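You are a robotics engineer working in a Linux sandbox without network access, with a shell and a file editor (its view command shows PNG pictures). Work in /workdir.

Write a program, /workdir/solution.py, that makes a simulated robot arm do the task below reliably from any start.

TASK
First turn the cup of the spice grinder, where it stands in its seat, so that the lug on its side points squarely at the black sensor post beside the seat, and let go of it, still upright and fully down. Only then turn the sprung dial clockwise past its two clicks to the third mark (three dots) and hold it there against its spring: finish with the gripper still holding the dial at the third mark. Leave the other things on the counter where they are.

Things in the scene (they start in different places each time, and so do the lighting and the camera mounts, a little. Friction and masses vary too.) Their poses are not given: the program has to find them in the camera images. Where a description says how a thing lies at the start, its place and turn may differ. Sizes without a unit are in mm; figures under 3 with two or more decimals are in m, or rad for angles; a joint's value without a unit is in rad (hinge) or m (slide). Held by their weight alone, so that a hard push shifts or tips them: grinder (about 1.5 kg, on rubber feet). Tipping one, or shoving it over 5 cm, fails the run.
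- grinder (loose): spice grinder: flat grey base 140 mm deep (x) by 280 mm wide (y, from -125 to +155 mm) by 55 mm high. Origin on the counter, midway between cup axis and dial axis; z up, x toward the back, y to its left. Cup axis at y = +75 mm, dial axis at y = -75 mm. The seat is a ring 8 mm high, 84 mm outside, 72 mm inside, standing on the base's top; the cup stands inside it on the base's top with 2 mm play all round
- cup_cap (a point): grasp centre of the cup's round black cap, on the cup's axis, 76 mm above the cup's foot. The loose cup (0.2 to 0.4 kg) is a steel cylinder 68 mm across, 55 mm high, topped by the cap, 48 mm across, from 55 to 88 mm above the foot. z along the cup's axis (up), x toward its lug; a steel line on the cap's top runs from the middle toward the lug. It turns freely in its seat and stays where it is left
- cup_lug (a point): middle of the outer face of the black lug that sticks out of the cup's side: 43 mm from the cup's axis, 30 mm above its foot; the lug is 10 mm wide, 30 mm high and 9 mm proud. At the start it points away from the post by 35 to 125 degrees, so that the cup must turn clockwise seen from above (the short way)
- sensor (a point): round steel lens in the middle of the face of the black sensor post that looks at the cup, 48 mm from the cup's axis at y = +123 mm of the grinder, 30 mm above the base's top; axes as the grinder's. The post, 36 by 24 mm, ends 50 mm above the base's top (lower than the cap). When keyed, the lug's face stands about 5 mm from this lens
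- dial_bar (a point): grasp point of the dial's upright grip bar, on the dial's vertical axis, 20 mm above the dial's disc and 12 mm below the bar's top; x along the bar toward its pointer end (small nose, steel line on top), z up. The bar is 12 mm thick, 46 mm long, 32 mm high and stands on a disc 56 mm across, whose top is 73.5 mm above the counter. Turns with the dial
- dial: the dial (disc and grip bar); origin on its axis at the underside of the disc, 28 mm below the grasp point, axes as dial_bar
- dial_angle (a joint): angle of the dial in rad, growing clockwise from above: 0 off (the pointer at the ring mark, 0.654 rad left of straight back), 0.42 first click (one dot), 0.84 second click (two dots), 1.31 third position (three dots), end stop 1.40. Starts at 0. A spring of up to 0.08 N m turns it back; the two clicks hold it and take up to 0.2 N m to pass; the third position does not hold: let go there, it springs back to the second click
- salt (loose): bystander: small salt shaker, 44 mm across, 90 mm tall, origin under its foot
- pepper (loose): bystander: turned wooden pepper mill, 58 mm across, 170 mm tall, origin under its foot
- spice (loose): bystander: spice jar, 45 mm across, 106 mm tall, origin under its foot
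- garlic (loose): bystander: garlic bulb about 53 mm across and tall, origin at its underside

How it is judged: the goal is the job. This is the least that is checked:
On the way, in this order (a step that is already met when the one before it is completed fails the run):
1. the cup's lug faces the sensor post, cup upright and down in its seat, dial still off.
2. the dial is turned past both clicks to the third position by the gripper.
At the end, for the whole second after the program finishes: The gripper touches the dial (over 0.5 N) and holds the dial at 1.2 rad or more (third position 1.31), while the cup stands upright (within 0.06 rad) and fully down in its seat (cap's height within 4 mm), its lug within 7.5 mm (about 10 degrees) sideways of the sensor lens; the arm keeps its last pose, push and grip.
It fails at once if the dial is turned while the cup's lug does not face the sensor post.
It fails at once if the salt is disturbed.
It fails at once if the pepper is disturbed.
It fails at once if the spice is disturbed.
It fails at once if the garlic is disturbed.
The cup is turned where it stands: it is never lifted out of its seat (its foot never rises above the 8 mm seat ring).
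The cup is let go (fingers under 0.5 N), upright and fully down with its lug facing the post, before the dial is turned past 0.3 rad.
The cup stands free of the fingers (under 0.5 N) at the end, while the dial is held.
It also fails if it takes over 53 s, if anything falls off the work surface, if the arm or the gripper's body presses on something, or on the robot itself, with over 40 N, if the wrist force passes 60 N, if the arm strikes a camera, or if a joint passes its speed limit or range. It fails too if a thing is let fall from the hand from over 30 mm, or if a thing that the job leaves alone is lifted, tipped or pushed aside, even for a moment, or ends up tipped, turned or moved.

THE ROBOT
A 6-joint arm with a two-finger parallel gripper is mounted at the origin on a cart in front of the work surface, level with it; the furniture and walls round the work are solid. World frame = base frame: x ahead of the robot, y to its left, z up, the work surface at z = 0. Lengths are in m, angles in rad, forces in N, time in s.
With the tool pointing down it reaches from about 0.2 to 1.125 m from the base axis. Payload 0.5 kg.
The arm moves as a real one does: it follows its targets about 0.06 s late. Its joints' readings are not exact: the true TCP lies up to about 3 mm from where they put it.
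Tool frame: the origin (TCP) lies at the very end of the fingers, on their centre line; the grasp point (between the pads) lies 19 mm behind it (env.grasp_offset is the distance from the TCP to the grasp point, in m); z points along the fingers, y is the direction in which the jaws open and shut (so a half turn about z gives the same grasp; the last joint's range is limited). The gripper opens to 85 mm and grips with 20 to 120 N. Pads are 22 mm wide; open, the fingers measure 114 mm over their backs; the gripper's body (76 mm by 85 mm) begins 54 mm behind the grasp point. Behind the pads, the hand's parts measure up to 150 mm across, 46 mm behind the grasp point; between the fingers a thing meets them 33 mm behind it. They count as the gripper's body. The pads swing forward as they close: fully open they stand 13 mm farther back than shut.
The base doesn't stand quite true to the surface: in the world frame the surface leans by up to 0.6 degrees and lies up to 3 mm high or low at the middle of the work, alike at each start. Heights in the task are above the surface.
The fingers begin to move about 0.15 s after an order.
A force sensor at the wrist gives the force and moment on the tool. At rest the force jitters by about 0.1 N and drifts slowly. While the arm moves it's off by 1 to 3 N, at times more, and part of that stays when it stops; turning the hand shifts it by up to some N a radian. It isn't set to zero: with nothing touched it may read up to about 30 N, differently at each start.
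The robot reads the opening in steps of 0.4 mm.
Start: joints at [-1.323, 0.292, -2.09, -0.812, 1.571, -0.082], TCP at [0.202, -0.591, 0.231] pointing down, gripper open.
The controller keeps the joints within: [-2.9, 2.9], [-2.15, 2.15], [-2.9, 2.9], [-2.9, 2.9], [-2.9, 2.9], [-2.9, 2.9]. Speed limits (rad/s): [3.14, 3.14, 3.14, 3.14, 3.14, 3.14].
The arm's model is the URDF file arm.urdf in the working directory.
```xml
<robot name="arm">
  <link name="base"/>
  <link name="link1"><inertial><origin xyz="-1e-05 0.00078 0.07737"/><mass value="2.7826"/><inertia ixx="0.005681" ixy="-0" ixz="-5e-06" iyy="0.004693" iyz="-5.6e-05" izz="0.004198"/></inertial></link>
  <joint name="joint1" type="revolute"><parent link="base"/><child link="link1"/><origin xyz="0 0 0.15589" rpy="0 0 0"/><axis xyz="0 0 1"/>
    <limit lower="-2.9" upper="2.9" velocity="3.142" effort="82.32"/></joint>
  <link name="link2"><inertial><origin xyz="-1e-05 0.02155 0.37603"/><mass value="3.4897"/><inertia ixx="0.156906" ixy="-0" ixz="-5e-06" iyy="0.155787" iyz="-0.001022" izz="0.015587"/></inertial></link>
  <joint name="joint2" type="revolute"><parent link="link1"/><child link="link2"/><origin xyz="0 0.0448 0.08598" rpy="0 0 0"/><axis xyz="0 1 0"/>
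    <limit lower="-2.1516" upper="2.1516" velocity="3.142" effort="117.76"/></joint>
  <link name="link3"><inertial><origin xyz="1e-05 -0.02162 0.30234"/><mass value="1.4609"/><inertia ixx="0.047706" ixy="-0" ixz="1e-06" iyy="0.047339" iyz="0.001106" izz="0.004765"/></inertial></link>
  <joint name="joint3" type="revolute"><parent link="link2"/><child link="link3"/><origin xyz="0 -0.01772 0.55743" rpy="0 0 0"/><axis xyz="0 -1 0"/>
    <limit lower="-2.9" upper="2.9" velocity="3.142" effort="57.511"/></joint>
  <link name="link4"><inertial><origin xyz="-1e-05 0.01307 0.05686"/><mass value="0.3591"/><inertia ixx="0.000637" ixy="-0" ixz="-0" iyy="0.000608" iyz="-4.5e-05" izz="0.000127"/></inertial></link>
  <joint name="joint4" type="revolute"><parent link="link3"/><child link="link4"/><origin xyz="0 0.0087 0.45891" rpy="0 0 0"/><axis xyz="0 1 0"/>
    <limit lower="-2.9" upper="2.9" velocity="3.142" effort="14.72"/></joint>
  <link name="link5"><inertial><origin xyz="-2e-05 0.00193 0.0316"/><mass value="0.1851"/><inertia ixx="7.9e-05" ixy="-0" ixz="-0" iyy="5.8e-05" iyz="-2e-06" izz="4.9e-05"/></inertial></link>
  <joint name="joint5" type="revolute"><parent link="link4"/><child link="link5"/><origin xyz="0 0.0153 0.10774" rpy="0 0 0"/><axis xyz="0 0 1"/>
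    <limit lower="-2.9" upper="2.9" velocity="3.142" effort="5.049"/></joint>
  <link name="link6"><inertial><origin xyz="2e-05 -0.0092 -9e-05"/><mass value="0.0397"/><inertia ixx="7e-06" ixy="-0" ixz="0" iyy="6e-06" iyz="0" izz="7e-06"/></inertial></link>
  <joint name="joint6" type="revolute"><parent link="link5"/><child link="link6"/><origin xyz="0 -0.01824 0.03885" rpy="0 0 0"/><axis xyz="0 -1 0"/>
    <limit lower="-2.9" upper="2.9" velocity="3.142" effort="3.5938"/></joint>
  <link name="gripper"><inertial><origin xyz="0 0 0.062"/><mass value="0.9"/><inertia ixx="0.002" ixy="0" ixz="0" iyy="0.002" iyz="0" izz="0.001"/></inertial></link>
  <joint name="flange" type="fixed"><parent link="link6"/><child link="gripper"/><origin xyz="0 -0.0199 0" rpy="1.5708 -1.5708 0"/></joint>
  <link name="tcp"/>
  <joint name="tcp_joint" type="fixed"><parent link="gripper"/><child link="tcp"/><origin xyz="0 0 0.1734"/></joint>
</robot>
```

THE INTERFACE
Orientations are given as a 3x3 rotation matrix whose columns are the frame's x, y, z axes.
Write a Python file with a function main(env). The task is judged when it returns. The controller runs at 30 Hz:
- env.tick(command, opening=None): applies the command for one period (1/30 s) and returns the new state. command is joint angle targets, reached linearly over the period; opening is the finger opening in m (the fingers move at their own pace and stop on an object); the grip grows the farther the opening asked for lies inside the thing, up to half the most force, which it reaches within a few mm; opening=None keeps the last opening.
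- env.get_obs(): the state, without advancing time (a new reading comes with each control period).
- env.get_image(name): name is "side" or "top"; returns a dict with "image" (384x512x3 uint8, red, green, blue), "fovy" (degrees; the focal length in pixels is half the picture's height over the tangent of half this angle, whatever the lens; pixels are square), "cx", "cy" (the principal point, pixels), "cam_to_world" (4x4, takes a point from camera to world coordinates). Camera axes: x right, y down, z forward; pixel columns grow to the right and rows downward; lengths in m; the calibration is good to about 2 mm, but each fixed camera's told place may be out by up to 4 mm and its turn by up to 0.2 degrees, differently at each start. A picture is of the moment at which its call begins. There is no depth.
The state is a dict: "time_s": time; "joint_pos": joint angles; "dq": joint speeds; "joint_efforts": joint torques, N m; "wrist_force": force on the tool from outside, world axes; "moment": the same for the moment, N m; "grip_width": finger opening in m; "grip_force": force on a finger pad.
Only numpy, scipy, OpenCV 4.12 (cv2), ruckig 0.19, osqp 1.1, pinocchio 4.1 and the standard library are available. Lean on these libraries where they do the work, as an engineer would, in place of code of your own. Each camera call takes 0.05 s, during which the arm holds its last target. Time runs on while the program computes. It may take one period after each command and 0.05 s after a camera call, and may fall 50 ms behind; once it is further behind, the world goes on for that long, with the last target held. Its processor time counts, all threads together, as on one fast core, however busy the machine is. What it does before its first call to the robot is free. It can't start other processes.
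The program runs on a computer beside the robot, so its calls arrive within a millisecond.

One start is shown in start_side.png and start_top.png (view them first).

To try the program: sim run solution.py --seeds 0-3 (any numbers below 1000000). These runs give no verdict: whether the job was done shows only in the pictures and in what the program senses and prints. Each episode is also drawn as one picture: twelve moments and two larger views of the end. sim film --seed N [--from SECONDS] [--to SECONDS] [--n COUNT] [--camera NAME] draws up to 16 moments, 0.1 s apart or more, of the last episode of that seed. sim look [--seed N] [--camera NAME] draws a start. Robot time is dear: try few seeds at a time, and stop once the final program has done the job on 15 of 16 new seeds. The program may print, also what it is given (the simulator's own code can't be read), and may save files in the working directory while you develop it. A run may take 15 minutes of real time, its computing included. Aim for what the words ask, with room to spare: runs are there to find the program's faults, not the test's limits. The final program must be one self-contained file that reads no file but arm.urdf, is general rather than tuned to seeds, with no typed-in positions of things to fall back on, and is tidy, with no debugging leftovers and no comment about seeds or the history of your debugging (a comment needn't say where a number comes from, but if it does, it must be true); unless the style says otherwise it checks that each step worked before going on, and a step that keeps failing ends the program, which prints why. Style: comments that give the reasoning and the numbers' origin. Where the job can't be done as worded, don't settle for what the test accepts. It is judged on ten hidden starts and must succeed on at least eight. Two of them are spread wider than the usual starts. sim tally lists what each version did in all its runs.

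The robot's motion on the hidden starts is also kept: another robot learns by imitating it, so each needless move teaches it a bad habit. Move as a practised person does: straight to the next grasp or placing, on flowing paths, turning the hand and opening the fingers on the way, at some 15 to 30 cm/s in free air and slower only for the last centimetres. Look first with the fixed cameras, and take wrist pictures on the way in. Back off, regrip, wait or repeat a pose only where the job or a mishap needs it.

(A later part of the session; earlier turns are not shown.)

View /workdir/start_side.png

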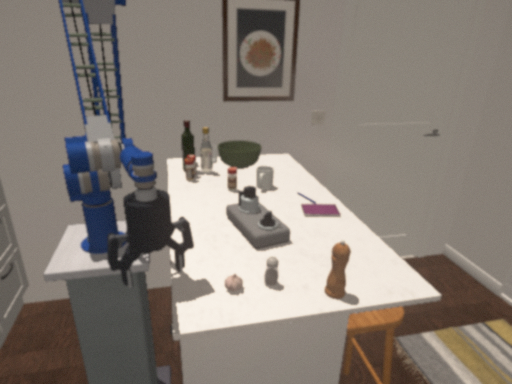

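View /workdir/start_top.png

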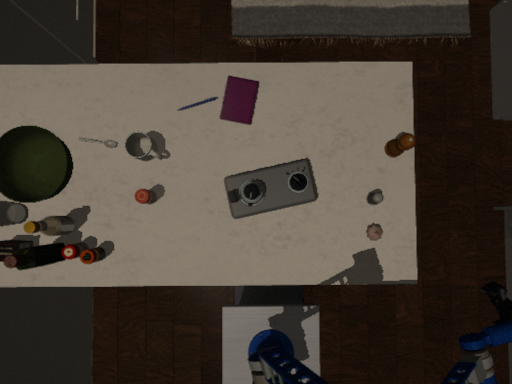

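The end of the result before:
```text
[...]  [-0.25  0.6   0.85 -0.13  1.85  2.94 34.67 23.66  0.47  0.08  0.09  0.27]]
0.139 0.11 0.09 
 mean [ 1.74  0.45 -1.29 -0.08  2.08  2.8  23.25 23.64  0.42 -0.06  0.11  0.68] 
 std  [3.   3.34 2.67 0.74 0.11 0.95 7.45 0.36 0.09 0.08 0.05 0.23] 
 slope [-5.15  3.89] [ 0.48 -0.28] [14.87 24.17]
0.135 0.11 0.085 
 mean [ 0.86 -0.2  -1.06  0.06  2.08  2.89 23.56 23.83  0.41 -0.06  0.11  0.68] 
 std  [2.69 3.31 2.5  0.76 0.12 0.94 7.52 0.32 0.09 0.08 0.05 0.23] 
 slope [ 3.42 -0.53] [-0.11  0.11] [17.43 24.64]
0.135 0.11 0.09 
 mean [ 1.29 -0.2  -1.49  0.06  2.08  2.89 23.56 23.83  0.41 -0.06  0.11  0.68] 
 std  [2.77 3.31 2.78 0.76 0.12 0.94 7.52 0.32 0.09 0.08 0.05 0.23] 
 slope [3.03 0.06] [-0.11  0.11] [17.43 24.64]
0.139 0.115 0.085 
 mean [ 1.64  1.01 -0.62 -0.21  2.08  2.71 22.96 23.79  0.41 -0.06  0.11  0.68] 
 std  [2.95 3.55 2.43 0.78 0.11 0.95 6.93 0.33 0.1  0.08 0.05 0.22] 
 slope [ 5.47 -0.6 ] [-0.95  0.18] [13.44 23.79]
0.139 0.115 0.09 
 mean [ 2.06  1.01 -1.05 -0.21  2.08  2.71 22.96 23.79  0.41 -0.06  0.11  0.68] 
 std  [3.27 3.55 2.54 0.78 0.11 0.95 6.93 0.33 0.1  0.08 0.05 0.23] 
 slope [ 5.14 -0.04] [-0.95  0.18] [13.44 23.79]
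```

```bash
cd /workdir; cat > dev/exp_tail.py <<'E'

import pinocchio as pin, pickle, time
LUG_TOP=0.085
def main(env):
    model=pin.buildModelFromUrdf('arm.urdf');data=model.createData();F=model.getFrameId('tcp')
    def fk(q):
        pin.framesForwardKinematics(model,data,q);return data.oMf[F].copy()
    def ik(q,p,yaw):
        c,s=np.cos(yaw),np.sin(yaw);R=np.array([[c,s,0],[s,-c,0],[0,0,-1]])
        for _ in range(5):
            M=fk(q);e=np.r_[p-M.translation,pin.log3(R@M.rotation.T)]
            q=q+np.linalg.solve(pin.computeFrameJacobian(model,data,q,F,pin.LOCAL_WORLD_ALIGNED),e)
        return q
    o=env.get_obs();S={'q':o['joint_pos'].copy(),'o':o};M=fk(S['q']);S['p']=M.translation.copy();S['y']=np.arctan2(M.rotation[1,0],M.rotation[0,0])
    print(M,S['y'])
    log=[];imgs={}
    def tick(p,y,w,tag):
        S['q']=ik(S['q'],p,y);S['p']=p;S['y']=y;o=env.tick(S['q'],w);S['o']=o;M=fk(o['joint_pos'])
        log.append(dict(o,tag=tag,p=p,y=y,w=w,pm=M.translation.copy(),ym=np.arctan2(M.rotation[1,0],M.rotation[0,0])))
    def move(p,y,w,T,tag,w0=None):
        p0,y0=S['p'],S['y'];n=int(T*30)
        for i in range(1,n+1):
            t=i/n;s=t**3*(10-15*t+6*t*t);tick(p0+(np.array(p)-p0)*s,y0+(y-y0)*s,w if w0 is None else w0+(w-w0)*t,tag)
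    def hold(T,w,tag,w0=None): move(S['p'],S['y'],w,T,tag,w0)
    def snap(n): imgs[n]=(env.get_image('top'),env.get_image('side'))
    snap('start');p=Picture(imgs['start'][0]);_,d,c=locate(p)[0]
    d=fit_rim(p,d,DISC_RADIUS,DISC_TOP,DISC_TOP)[0];c=fit_rim(p,c,CAP_RADIUS,.137,CAP_BOTTOM)[0]
    a=line_angle(p,c)[0];b=lug_angle(p,c,a)[0];left=np.arctan2(*(c-d)[::-1]);turn=wrap(.3*a+.7*b-left)
    bar=left-np.pi/2+.654
    yd=S['y']+wrap(bar-S['y'],np.pi);print('c',c,'d',d,'turn',turn,'yd',yd)
    y0=yd+turn
    if abs(ik(S['q'],S['p'],S['y'])[5])>9: pass
    move([*c,.23],yd+1.0,.076,3.6,'go');hold(.7,.076,'rest')
    move([*c,.23],yd-.8,.076,2,'air1');hold(.5,.076,'rest1');y0=yd+turn-.8
    move([*c,.117],y0,.076,1.8,'down');hold(.7,.076,'rest2');snap('pre')
    hold(1.6,.045,'close',.076);hold(.6,.045,'closed')
    move(S['p'],y0-turn,.045,2,'turn');hold(.5,.045,'turned');hold(.7,.072,'open')
    move([*c,.165],S['y'],.072,.7,'up');move([*d,.165],yd,.04,1.2,'over');move([*d,.084],yd,.04,1,'down2');hold(.5,.04,'rest3');snap('dial')
    hold(1.6,.008,'close2',.04);hold(.5,.008,'closed2')
    move(S['p'],yd-1.31,.008,2,'turn2');hold(.6,.008,'end');snap('end')
    pickle.dump((log,imgs),open('/workdir/dev/data/e_%.3f.pkl'%c[0],'wb'))
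E
cat dev/vis.py dev/exp_tail.py > dev/exp.py; sim run dev/exp.py --seeds 1-2; ls dev/data/e_*
```

```text
seed 1: ran (24.5 s)
  peaks (forces smoothed over 0.04 s; joint_speed as a share of its limit): {'wrist_N': 9.51, 'joint_speed': 0.53}
  printed:
      R =
         0.32384    -0.946112 -0.000621303
       -0.946108    -0.323841   0.00249025
     -0.00255726 -0.000218625    -0.999997
      p =  0.202215 -0.590519  0.230147
     -1.2410094096985935
    c [0.44404504 0.27054498] d [0.49063972 0.12722137] turn 1.3062147155885562 yd -2.173269158701614
seed 2: ran (24.5 s)
  peaks (forces smoothed over 0.04 s; joint_speed as a share of its limit): {'wrist_N': 18.28, 'joint_speed': 0.53}
  printed:
      R =
        0.323841    -0.946111 -0.000623655
       -0.946108    -0.323842   0.00249029
     -0.00255805 -0.000216414    -0.999997
      p =  0.202217 -0.590519  0.230147
     -1.2410082776461717
    c [0.47442446 0.13103646] d [ 0.43217904 -0.01462872] turn 0.6841354210559549 yd -2.769866014374054
seed 1 drawn, picture: /workdir/pics/film_8_1.png
seed 2 drawn, picture: /workdir/pics/film_8_2.png
2 run
dev/data/e_0.444.pkl
dev/data/e_0.474.pkl
```

View /workdir/pics/film_8_2.png

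```bash
cd /workdir; cat > dev/plot.py <<'E'
import numpy as np,cv2,pickle,sys
def plot(log,out,W=1800):
    t=np.array([l['time_s'] for l in log]);g=lambda k:np.array([l[k] for l in log])
    F=g('wrist_force');M=g('moment');ym=g('ym')
    i0=[i for i,l in enumerate(log) if l['tag'] in('rest2','close')][0]+3
    F=F-F[i0];M=M-M[i0]
    P=[('F',F),('M',M),('grip w mm/ cmd / force',np.c_[g('grip_width')*1e3,g('w')*1e3,g('grip_force')]),('yaw',np.c_[g('y'),ym]),('pm-p mm',np.clip((g('pm')-g('p'))*1e3,-3,3)),('tau 1,5,6',(g('joint_efforts')-g('joint_efforts')[i0])[:,[0,4,5]].clip(-3,3))]
    H=230;im=np.full((H*len(P),W,3),255,np.uint8);X=60+(t-t[0])/(t[-1]-t[0])*(W-70)
    for k,(n,Y) in enumerate(P):
        lo,hi=Y.min(),Y.max()+1e-9;f=lambda y:k*H+H-8-(y-lo)/(hi-lo)*(H-24)
        for v in np.linspace(lo,hi,5): cv2.line(im,(60,int(f(v))),(W,int(f(v))),(225,)*3);cv2.putText(im,'%.3g'%v,(0,int(f(v))),0,.4,(0,0,0))
        for j in range(Y.shape[1]): cv2.polylines(im,[np.c_[X,f(Y[:,j])].astype(np.int32)],False,[(0,0,255),(0,160,0),(255,0,0)][j],1,cv2.LINE_AA)
        cv2.putText(im,n,(70,k*H+28),0,.5,(0,0,0))
    for i in range(1,len(log)):
        if log[i]['tag']!=log[i-1]['tag']: cv2.line(im,(int(X[i]),0),(int(X[i]),im.shape[0]),(190,)*3);cv2.putText(im,log[i]['tag'],(int(X[i]),10),0,.4,(0,0,0))
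    cv2.imwrite(out,im)
if __name__=='__main__': plot(pickle.load(open(sys.argv[1],'rb'))[0],sys.argv[2])
E
python dev/plot.py dev/data/e_0.444.pkl /tmp/a.png;python dev/plot.py dev/data/e_0.474.pkl /tmp/b.png
```

View /tmp/a.png

View /tmp/b.png

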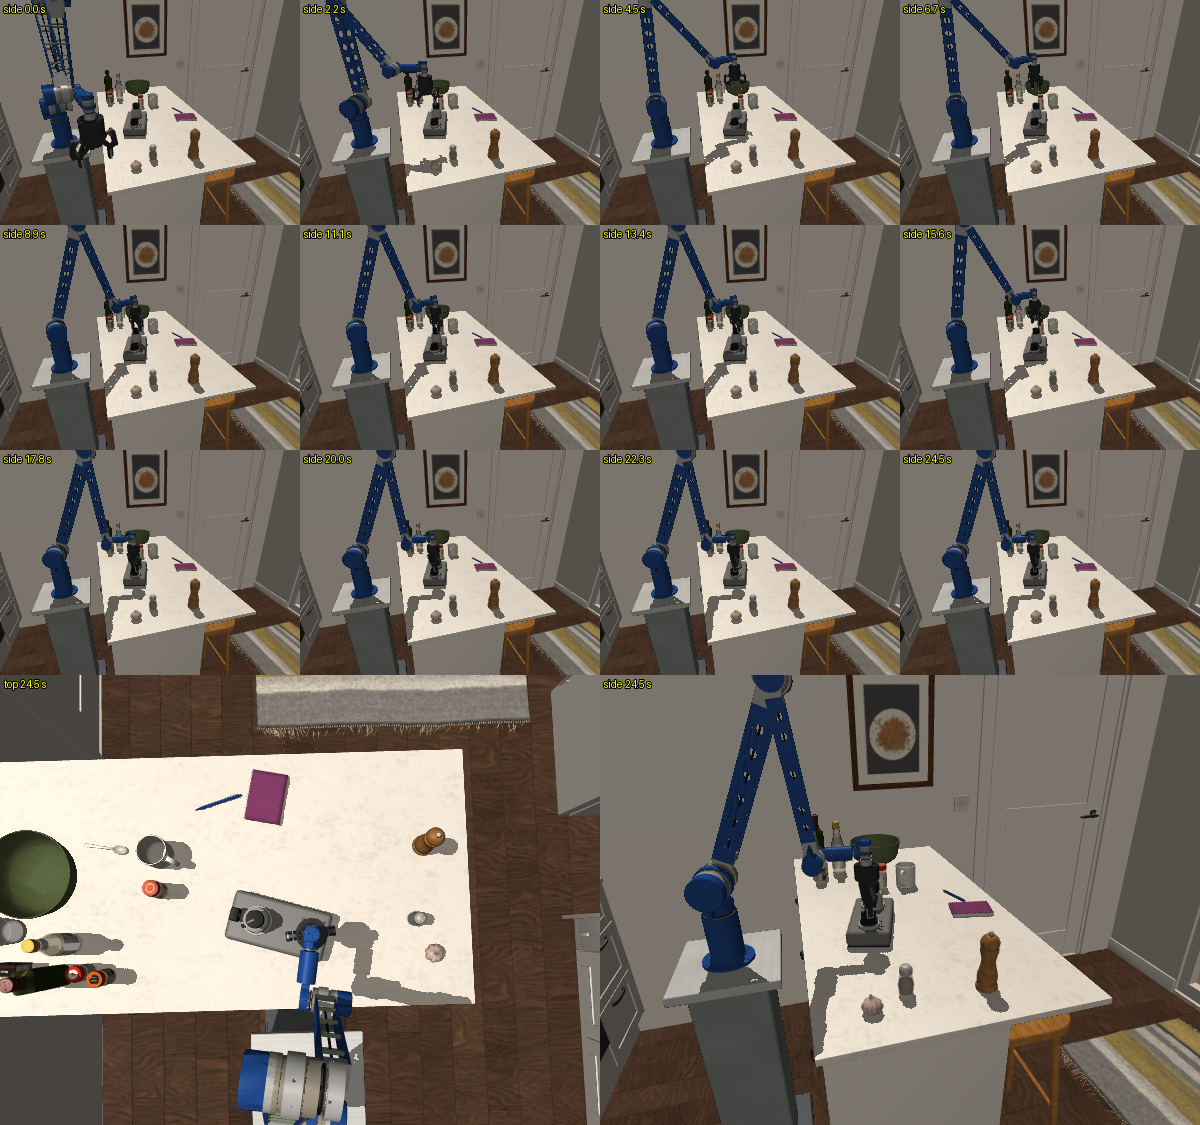

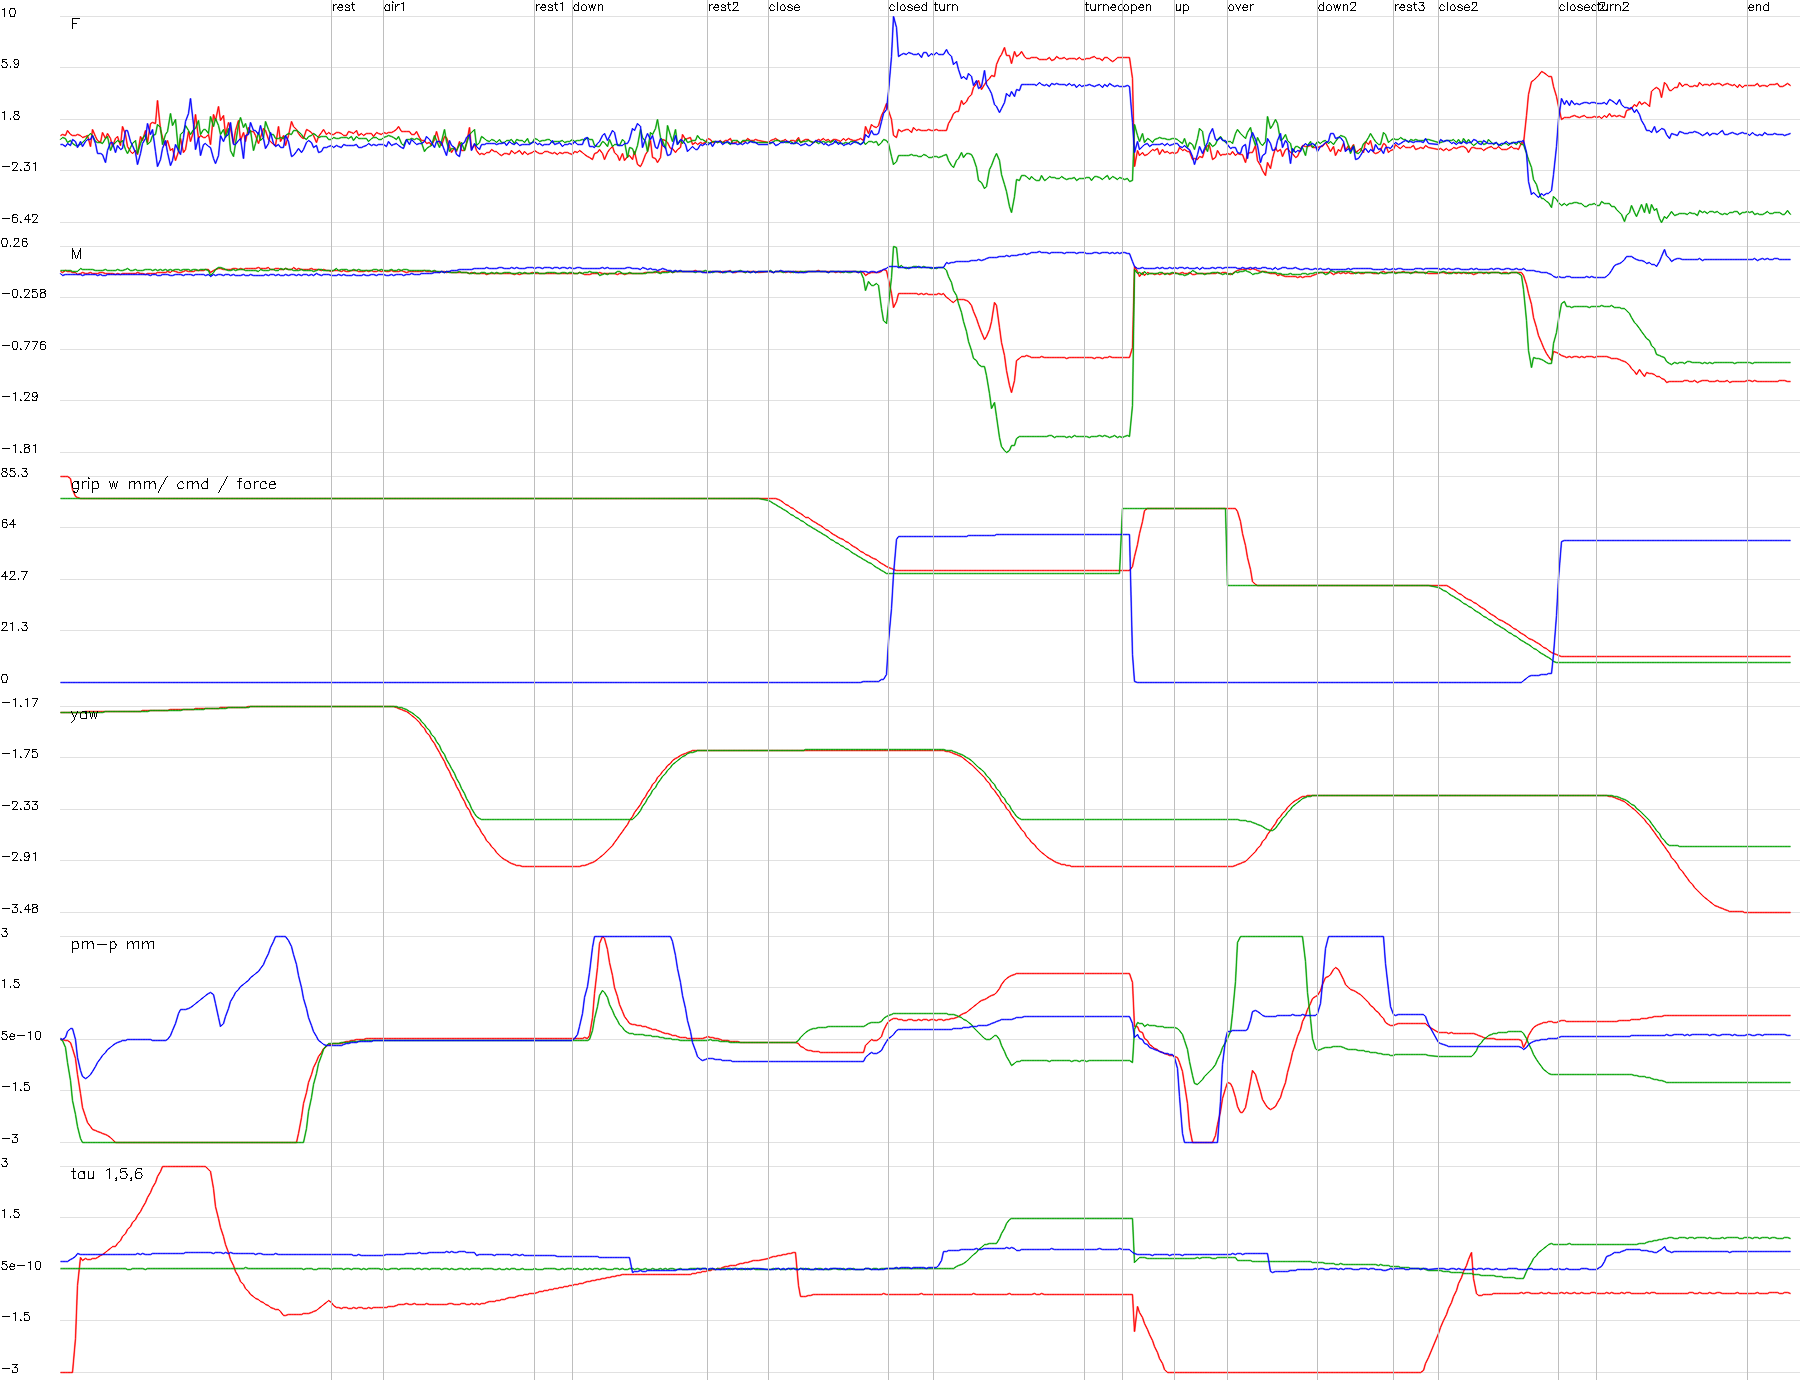

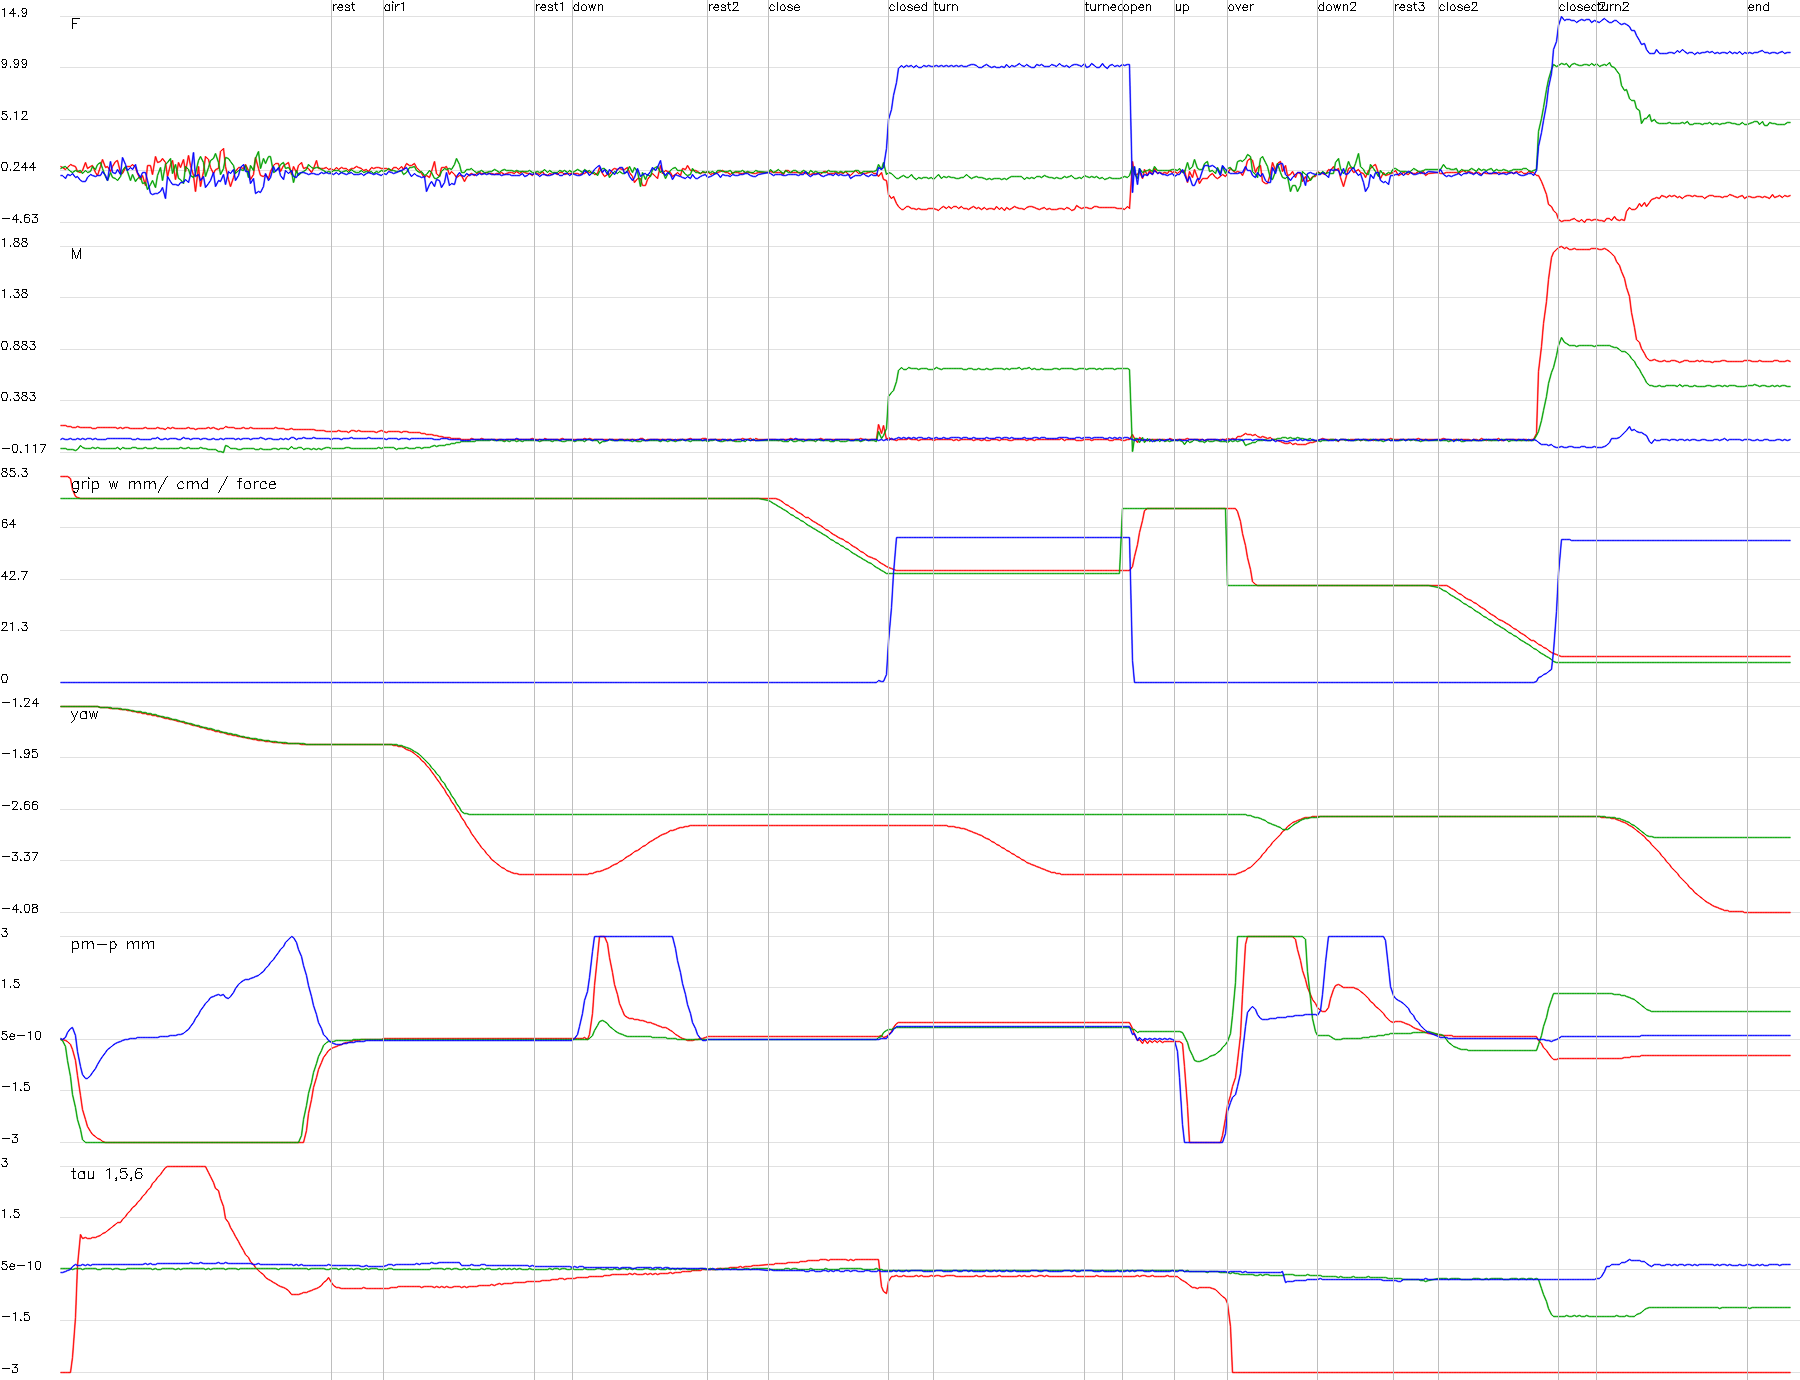

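```bash
cd /workdir; cat > dev/d.py <<'E'
import numpy as np,pickle,sys
np.set_printoptions(precision=2,suppress=True,linewidth=170,floatmode='fixed',sign=' ')
for f in('0.444','0.474'):
  log,im=pickle.load(open('dev/data/e_%s.pkl'%f,'rb'))
  print('q6',[(l['tag'],round(l['joint_pos'][5],2),round(l['ym'],2)) for a,l in zip(log,log[1:]) if a['tag']!=l['tag']])
  for tag in('close','close2'):
    I=[i for i,l in enumerate(log) if l['tag']==tag]
    F0=np.mean([log[i]['wrist_force'] for i in I[:15]],0);M0=np.mean([log[i]['moment'] for i in I[:15]],0)
    print(f,tag,np.std([log[i]['moment'] for i in I[:25]],0)*1e3)
    for i in range(I[-1]-15,I[-1]+8):
        l=log[i];y=l['ym'];R=np.array([[np.cos(y),np.sin(y),0],[-np.sin(y),np.cos(y),0],[0,0,1]]);M=R@(l['moment']-M0)
        print('%.1f %.1f %5.1f'%(l['w']*1e3,l['grip_width']*1e3,l['grip_force']),R@(l['wrist_force']-F0),np.array([-M[1],M[0]])/.17,'%.3f'%M[2],R@(l['pm']-l['p'])*1e3)
E
python dev/d.py
```

```text
q6 [('rest', np.float64(1.62), np.float64(-1.17)), ('air1', np.float64(1.62), np.float64(-1.17)), ('rest1', np.float64(2.9), np.float64(-2.45)), ('down', np.float64(2.9), np.float64(-2.45)), ('rest2', np.float64(2.12), np.float64(-1.67)), ('close', np.float64(2.12), np.float64(-1.67)), ('closed', np.float64(2.12), np.float64(-1.67)), ('turn', np.float64(2.12), np.float64(-1.67)), ('turned', np.float64(2.9), np.float64(-2.45)), ('open', np.float64(2.9), np.float64(-2.45)), ('up', np.float64(2.9), np.float64(-2.45)), ('over', np.float64(2.9), np.float64(-2.45)), ('down2', np.float64(2.33), np.float64(-2.18)), ('rest3', np.float64(2.33), np.float64(-2.17)), ('close2', np.float64(2.33), np.float64(-2.17)), ('closed2', np.float64(2.33), np.float64(-2.17)), ('turn2', np.float64(2.33), np.float64(-2.17)), ('end', np.float64(2.9), np.float64(-2.74))]
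0.444 close [ 4.01  4.16  3.31]
54.7 57.7   0.0 [ 0.13  0.18  0.00] [ 0.01  0.06] 0.002 [-0.32 -0.42 -0.66]
54.0 56.9   0.0 [-0.04  0.07 -0.10] [-0.02  0.03] 0.004 [-0.32 -0.43 -0.66]
53.4 56.1   0.0 [-0.06  0.01  0.10] [-0.01  0.01] -0.001 [-0.32 -0.42 -0.66]
52.8 55.7   0.0 [ 0.07  0.03  0.16] [-0.00 -0.03] -0.002 [-0.32 -0.43 -0.66]
52.1 54.9   0.0 [ 0.06  0.06  0.03] [ 0.02  0.01] -0.009 [-0.32 -0.43 -0.66]
51.5 54.1   0.0 [ 0.17  0.12 -0.06] [ 0.01  0.02] -0.001 [-0.32 -0.42 -0.66]
50.8 53.7   0.3 [-0.01 -0.01  0.04] [-0.02  0.43] 0.004 [-0.32 -0.41 -0.65]
50.2 52.9   0.4 [ 0.07  1.14  0.69] [ 0.14  1.16] 0.007 [-0.38 -0.24 -0.54]
49.5 52.5   0.2 [-0.05  0.57  0.43] [ 0.02  0.58] -0.004 [-0.44 -0.15 -0.46]
48.9 51.7   0.2 [-0.11  1.27  1.02] [-0.01  0.80] 0.004 [-0.48 -0.07 -0.40]
48.2 51.0   0.3 [-0.05  1.07  0.68] [-0.05  0.82] 0.003 [-0.48 -0.09 -0.41]
47.6 50.6   0.2 [-0.16  1.05  0.71] [-0.04  0.72] -0.006 [-0.47 -0.10 -0.42]
46.9 49.8   0.3 [ 0.19  1.20  0.77] [-0.06  0.81] -0.000 [-0.49 -0.07 -0.40]
46.3 49.0   0.9 [-0.13  2.01  1.73] [-0.23  2.16] 0.016 [-0.52  0.02 -0.34]
45.6 48.6   1.2 [-0.42  2.27  2.37] [-0.41  2.85] 0.027 [-0.61  0.18 -0.21]
45.0 47.8   3.0 [-0.39  2.91  2.67] [-0.35  3.02] 0.037 [-0.69  0.36 -0.08]
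45.0 47.4  16.6 [-0.09  2.41  4.13] [ 0.28  1.98] 0.053 [-0.74  0.43  0.00]
45.0 47.0  30.4 [ 0.99  1.80  6.90] [ 1.22  0.44] 0.053 [-0.77  0.48  0.07]
45.0 46.6  44.6 [  1.73   0.59  10.16] [ 2.25 -1.31] 0.057 [-0.79  0.52  0.13]
45.0 46.2  59.0 [ 1.54  0.39  9.22] [ 1.90 -1.28] 0.049 [-0.80  0.51  0.24]
45.0 46.2  60.2 [ 1.03  0.94  6.94] [ 1.31 -0.14] 0.044 [-0.79  0.48  0.28]
45.0 46.2  60.2 [ 1.01  0.81  7.09] [ 1.30 -0.23] 0.044 [-0.79  0.48  0.28]
45.0 46.2  60.2 [ 1.02  0.85  7.14] [ 1.32 -0.12] 0.043 [-0.79  0.48  0.28]
0.444 close2 [ 4.39  3.62  3.82]
18.0 20.9   0.0 [ 0.06 -0.05  0.03] [-0.01  0.02] 0.000 [-0.17 -0.13 -0.22]
17.3 20.1   0.0 [-0.11  0.53  0.07] [-0.09  0.12] -0.001 [-0.14 -0.16 -0.23]
16.7 19.8   0.6 [-0.03  0.51  0.12] [-0.45  0.91] 0.004 [ 0.01 -0.30 -0.32]
16.0 19.0   1.3 [-0.72  2.71 -0.83] [-1.02  2.70] -0.009 [ 0.03 -0.07 -0.24]
15.3 18.2   2.2 [-1.26  4.39 -3.18] [-1.61  4.48] -0.010 [ 0.06  0.15 -0.17]
14.7 17.8   2.8 [-1.36  5.60 -4.20] [-1.66  5.68] -0.012 [ 0.10  0.38 -0.10]
14.0 17.0   2.6 [-0.59  6.18 -4.00] [-0.66  5.64] -0.018 [ 0.19  0.53 -0.08]
13.3 16.2   2.7 [-0.38  6.58 -4.26] [-0.20  6.00] -0.023 [ 0.27  0.64 -0.05]
12.7 15.8   2.9 [-0.03  7.11 -4.44] [ 0.19  6.30] -0.029 [ 0.34  0.74 -0.03]
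12.0 15.0   3.0 [ 0.24  7.68 -4.13] [ 0.46  6.55] -0.034 [ 0.40  0.82 -0.02]
11.3 14.2   3.2 [ 0.33  7.58 -4.24] [ 0.68  6.79] -0.038 [ 0.46  0.88 -0.01]
10.7 13.8   3.3 [ 0.59  7.60 -4.09] [ 0.95  7.08] -0.031 [ 0.50  0.93 -0.00]
10.0 13.0   3.4 [ 0.77  7.51 -4.11] [ 1.04  7.24] -0.048 [ 0.54  0.98  0.00]
9.3 12.2   3.4 [ 1.09  7.72 -3.82] [ 1.20  7.37] -0.051 [ 0.57  1.02  0.01]
8.7 11.8  11.5 [ 0.83  6.56 -2.55] [ 1.47  6.09] -0.077 [ 0.58  0.99  0.00]
8.0 11.5  27.7 [ 1.46  6.04 -0.31] [ 1.88  5.56] -0.080 [ 0.57  0.99  0.03]
8.0 11.1  42.9 [ 2.11  5.56  1.78] [ 2.38  4.98] -0.079 [ 0.56  1.00  0.05]
8.0 10.7  58.0 [ 2.86  4.80  3.51] [ 3.01  4.27] -0.084 [ 0.55  1.02  0.08]
8.0 10.7  58.6 [ 2.69  4.86  3.03] [ 3.09  4.22] -0.086 [ 0.55  1.01  0.08]
8.0 10.7  58.6 [ 2.81  4.92  3.30] [ 2.98  4.46] -0.076 [ 0.55  1.01  0.08]
8.0 10.7  58.6 [ 2.64  4.86  2.94] [ 2.96  4.45] -0.079 [ 0.55  1.01  0.08]
8.0 10.7  58.6 [ 2.60  4.91  3.31] [ 2.96  4.51] -0.081 [ 0.55  1.01  0.08]
8.0 10.7  58.6 [ 2.48  4.93  3.02] [ 2.94  4.45] -0.085 [ 0.55  1.01  0.08]
q6 [('rest', np.float64(1.94), np.float64(-1.77)), ('air1', np.float64(1.94), np.float64(-1.77)), ('rest1', np.float64(2.9), np.float64(-2.73)), ('down', np.float64(2.9), np.float64(-2.73)), ('rest2', np.float64(2.9), np.float64(-2.73)), ('close', np.float64(2.9), np.float64(-2.73)), ('closed', np.float64(2.9), np.float64(-2.73)), ('turn', np.float64(2.9), np.float64(-2.73)), ('turned', np.float64(2.9), np.float64(-2.73)), ('open', np.float64(2.9), np.float64(-2.73)), ('up', np.float64(2.9), np.float64(-2.73)), ('over', np.float64(2.9), np.float64(-2.73)), ('down2', np.float64(2.62), np.float64(-2.77)), ('rest3', np.float64(2.62), np.float64(-2.77)), ('close2', np.float64(2.62), np.float64(-2.77)), ('closed2', np.float64(2.62), np.float64(-2.77)), ('turn2', np.float64(2.62), np.float64(-2.77)), ('end', np.float64(2.9), np.float64(-3.05))]
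0.474 close [ 3.47  4.72  3.34]
54.7 57.7   0.0 [ 0.16 -0.07  0.02] [ 0.03  0.01] 0.004 [-0.07  0.04 -0.03]
54.0 56.9   0.0 [ 0.26 -0.08 -0.35] [ 0.01 -0.02] -0.006 [-0.08  0.04 -0.02]
53.4 56.1   0.0 [-0.04 -0.01 -0.18] [ 0.01 -0.02] -0.008 [-0.07  0.04 -0.02]
52.8 55.7   0.0 [-0.19 -0.04 -0.11] [ 0.03  0.00] -0.001 [-0.07  0.04 -0.02]
52.1 54.9   0.0 [ 0.04 -0.16 -0.04] [ 0.02 -0.03] 0.003 [-0.07  0.04 -0.03]
51.5 54.1   0.0 [ 0.12  0.16 -0.05] [-0.04 -0.03] -0.006 [-0.07  0.04 -0.03]
50.8 53.7   0.0 [ 0.08 -0.03  0.14] [ 0.01  0.01] 0.000 [-0.08  0.04 -0.02]
50.2 52.9   0.0 [ 0.10 -0.03 -0.05] [ 0.06 -0.01] 0.003 [-0.07  0.04 -0.02]
49.5 52.1   0.0 [ 0.05 -0.00 -0.19] [-0.00 -0.01] -0.007 [-0.07  0.04 -0.03]
48.9 51.7   0.0 [-0.08 -0.00  0.02] [ 0.01 -0.00] -0.003 [-0.07  0.04 -0.02]
48.2 51.0   0.0 [ 0.11 -0.05 -0.10] [ 0.00 -0.03] -0.004 [-0.07  0.04 -0.03]
47.6 50.6   0.0 [ 0.07 -0.17 -0.07] [-0.00  0.00] 0.000 [-0.07  0.04 -0.02]
46.9 49.8   0.4 [ 0.10 -0.74  0.64] [ 0.16 -0.99] -0.005 [-0.08  0.00 -0.02]
46.3 49.0   0.2 [-0.06 -0.19  0.52] [ 0.01 -0.37] -0.004 [-0.13 -0.04  0.01]
45.6 48.6   0.2 [ 0.25 -1.07  0.70] [-0.03 -0.85] -0.005 [-0.12 -0.14  0.00]
45.0 47.8   2.9 [ 0.85 -0.09  2.46] [ 0.66 -0.30] -0.003 [-0.17 -0.19  0.01]
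45.0 47.4  16.9 [ 1.94 -0.74  5.26] [ 2.29 -1.10] -0.009 [-0.23 -0.19  0.11]
45.0 47.0  30.7 [ 2.37 -0.82  6.13] [ 2.53 -1.11] 0.012 [-0.32 -0.17  0.20]
45.0 46.6  45.1 [ 2.25 -0.57  7.52] [ 2.63 -1.13] 0.005 [-0.43 -0.14  0.28]
45.0 46.2  59.8 [ 2.95 -0.60  8.73] [ 3.14 -1.31] 0.011 [-0.54 -0.12  0.37]
45.0 46.2  59.9 [ 3.21 -0.66 10.07] [ 3.69 -1.59] 0.018 [-0.56 -0.11  0.37]
45.0 46.2  59.9 [ 3.39 -0.96 10.35] [ 3.84 -1.65] 0.014 [-0.57 -0.11  0.37]
45.0 46.2  59.9 [ 3.33 -1.08 10.13] [ 3.76 -1.64] 0.021 [-0.56 -0.11  0.37]
0.474 close2 [ 4.92  3.81  4.35]
18.0 20.9   0.0 [ 0.05  0.05 -0.03] [ 0.01  0.01] 0.007 [ 0.05  0.35  0.01]
17.3 20.1   0.0 [-0.10  0.05 -0.09] [ 0.00  0.04] 0.004 [ 0.05  0.35  0.01]
16.7 19.8   0.0 [ 0.10 -0.11 -0.13] [-0.01  0.02] 0.007 [ 0.05  0.35  0.01]
16.0 19.0   0.0 [ 0.07 -0.09  0.00] [-0.01  0.00] -0.006 [ 0.05  0.35  0.01]
15.3 18.2   0.0 [-0.03  0.11  0.05] [ 0.04  0.04] 0.006 [ 0.05  0.35  0.01]
14.7 17.4   0.0 [ 0.11  0.14  0.10] [ 0.01 -0.00] -0.001 [ 0.05  0.35  0.01]
14.0 17.0   0.0 [ 0.04  0.07 -0.11] [-0.00  0.02] 0.001 [ 0.05  0.35  0.01]
13.3 16.2   0.3 [ 0.28 -0.04  0.33] [ 0.15 -0.41] -0.002 [ 0.05  0.34  0.01]
12.7 15.4   1.7 [-1.05 -3.43  2.64] [-0.91 -3.80] -0.027 [ 0.10  0.14 -0.01]
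12.0 15.0   2.4 [-0.95 -4.81  3.98] [-0.84 -5.38] -0.042 [ 0.10 -0.13 -0.02]
11.3 14.2   3.0 [-0.84 -5.93  5.07] [-0.78 -6.82] -0.044 [ 0.09 -0.41 -0.02]
10.7 13.8   3.7 [-0.75 -7.76  6.59] [-0.53 -8.23] -0.047 [ 0.09 -0.70 -0.04]
10.0 13.0   4.3 [-0.27 -9.06  8.17] [-0.26 -9.71] -0.051 [ 0.08 -0.98 -0.05]
9.3 12.2   5.0 [-0.43 -9.95  9.52] [ -0.13 -11.11] -0.046 [ 0.08 -1.27 -0.06]
8.7 11.8  12.7 [ -0.23 -10.52  11.79] [  0.02 -11.44] -0.065 [ 0.08 -1.46 -0.05]
8.0 11.5  29.3 [  0.08 -10.51  12.57] [  0.58 -11.86] -0.071 [ 0.07 -1.45 -0.01]
8.0 11.1  44.7 [  0.54 -10.78  14.03] [  1.10 -12.17] -0.071 [ 0.06 -1.44  0.03]
8.0 10.7  58.9 [  0.69 -10.97  14.96] [  1.50 -12.45] -0.067 [ 0.05 -1.43  0.06]
8.0 10.7  58.8 [  0.64 -10.85  14.52] [  1.25 -12.22] -0.069 [ 0.05 -1.44  0.06]
8.0 10.7  58.8 [  0.59 -10.97  14.60] [  1.18 -12.20] -0.071 [ 0.06 -1.44  0.06]
8.0 10.7  58.8 [  0.75 -10.64  14.62] [  1.11 -12.10] -0.064 [ 0.06 -1.44  0.06]
8.0 10.7  58.8 [  0.61 -10.84  14.58] [  1.11 -12.08] -0.067 [ 0.06 -1.44  0.06]
8.0 10.7  58.8 [  0.42 -10.94  14.50] [  1.11 -12.11] -0.073 [ 0.06 -1.44  0.06]
```

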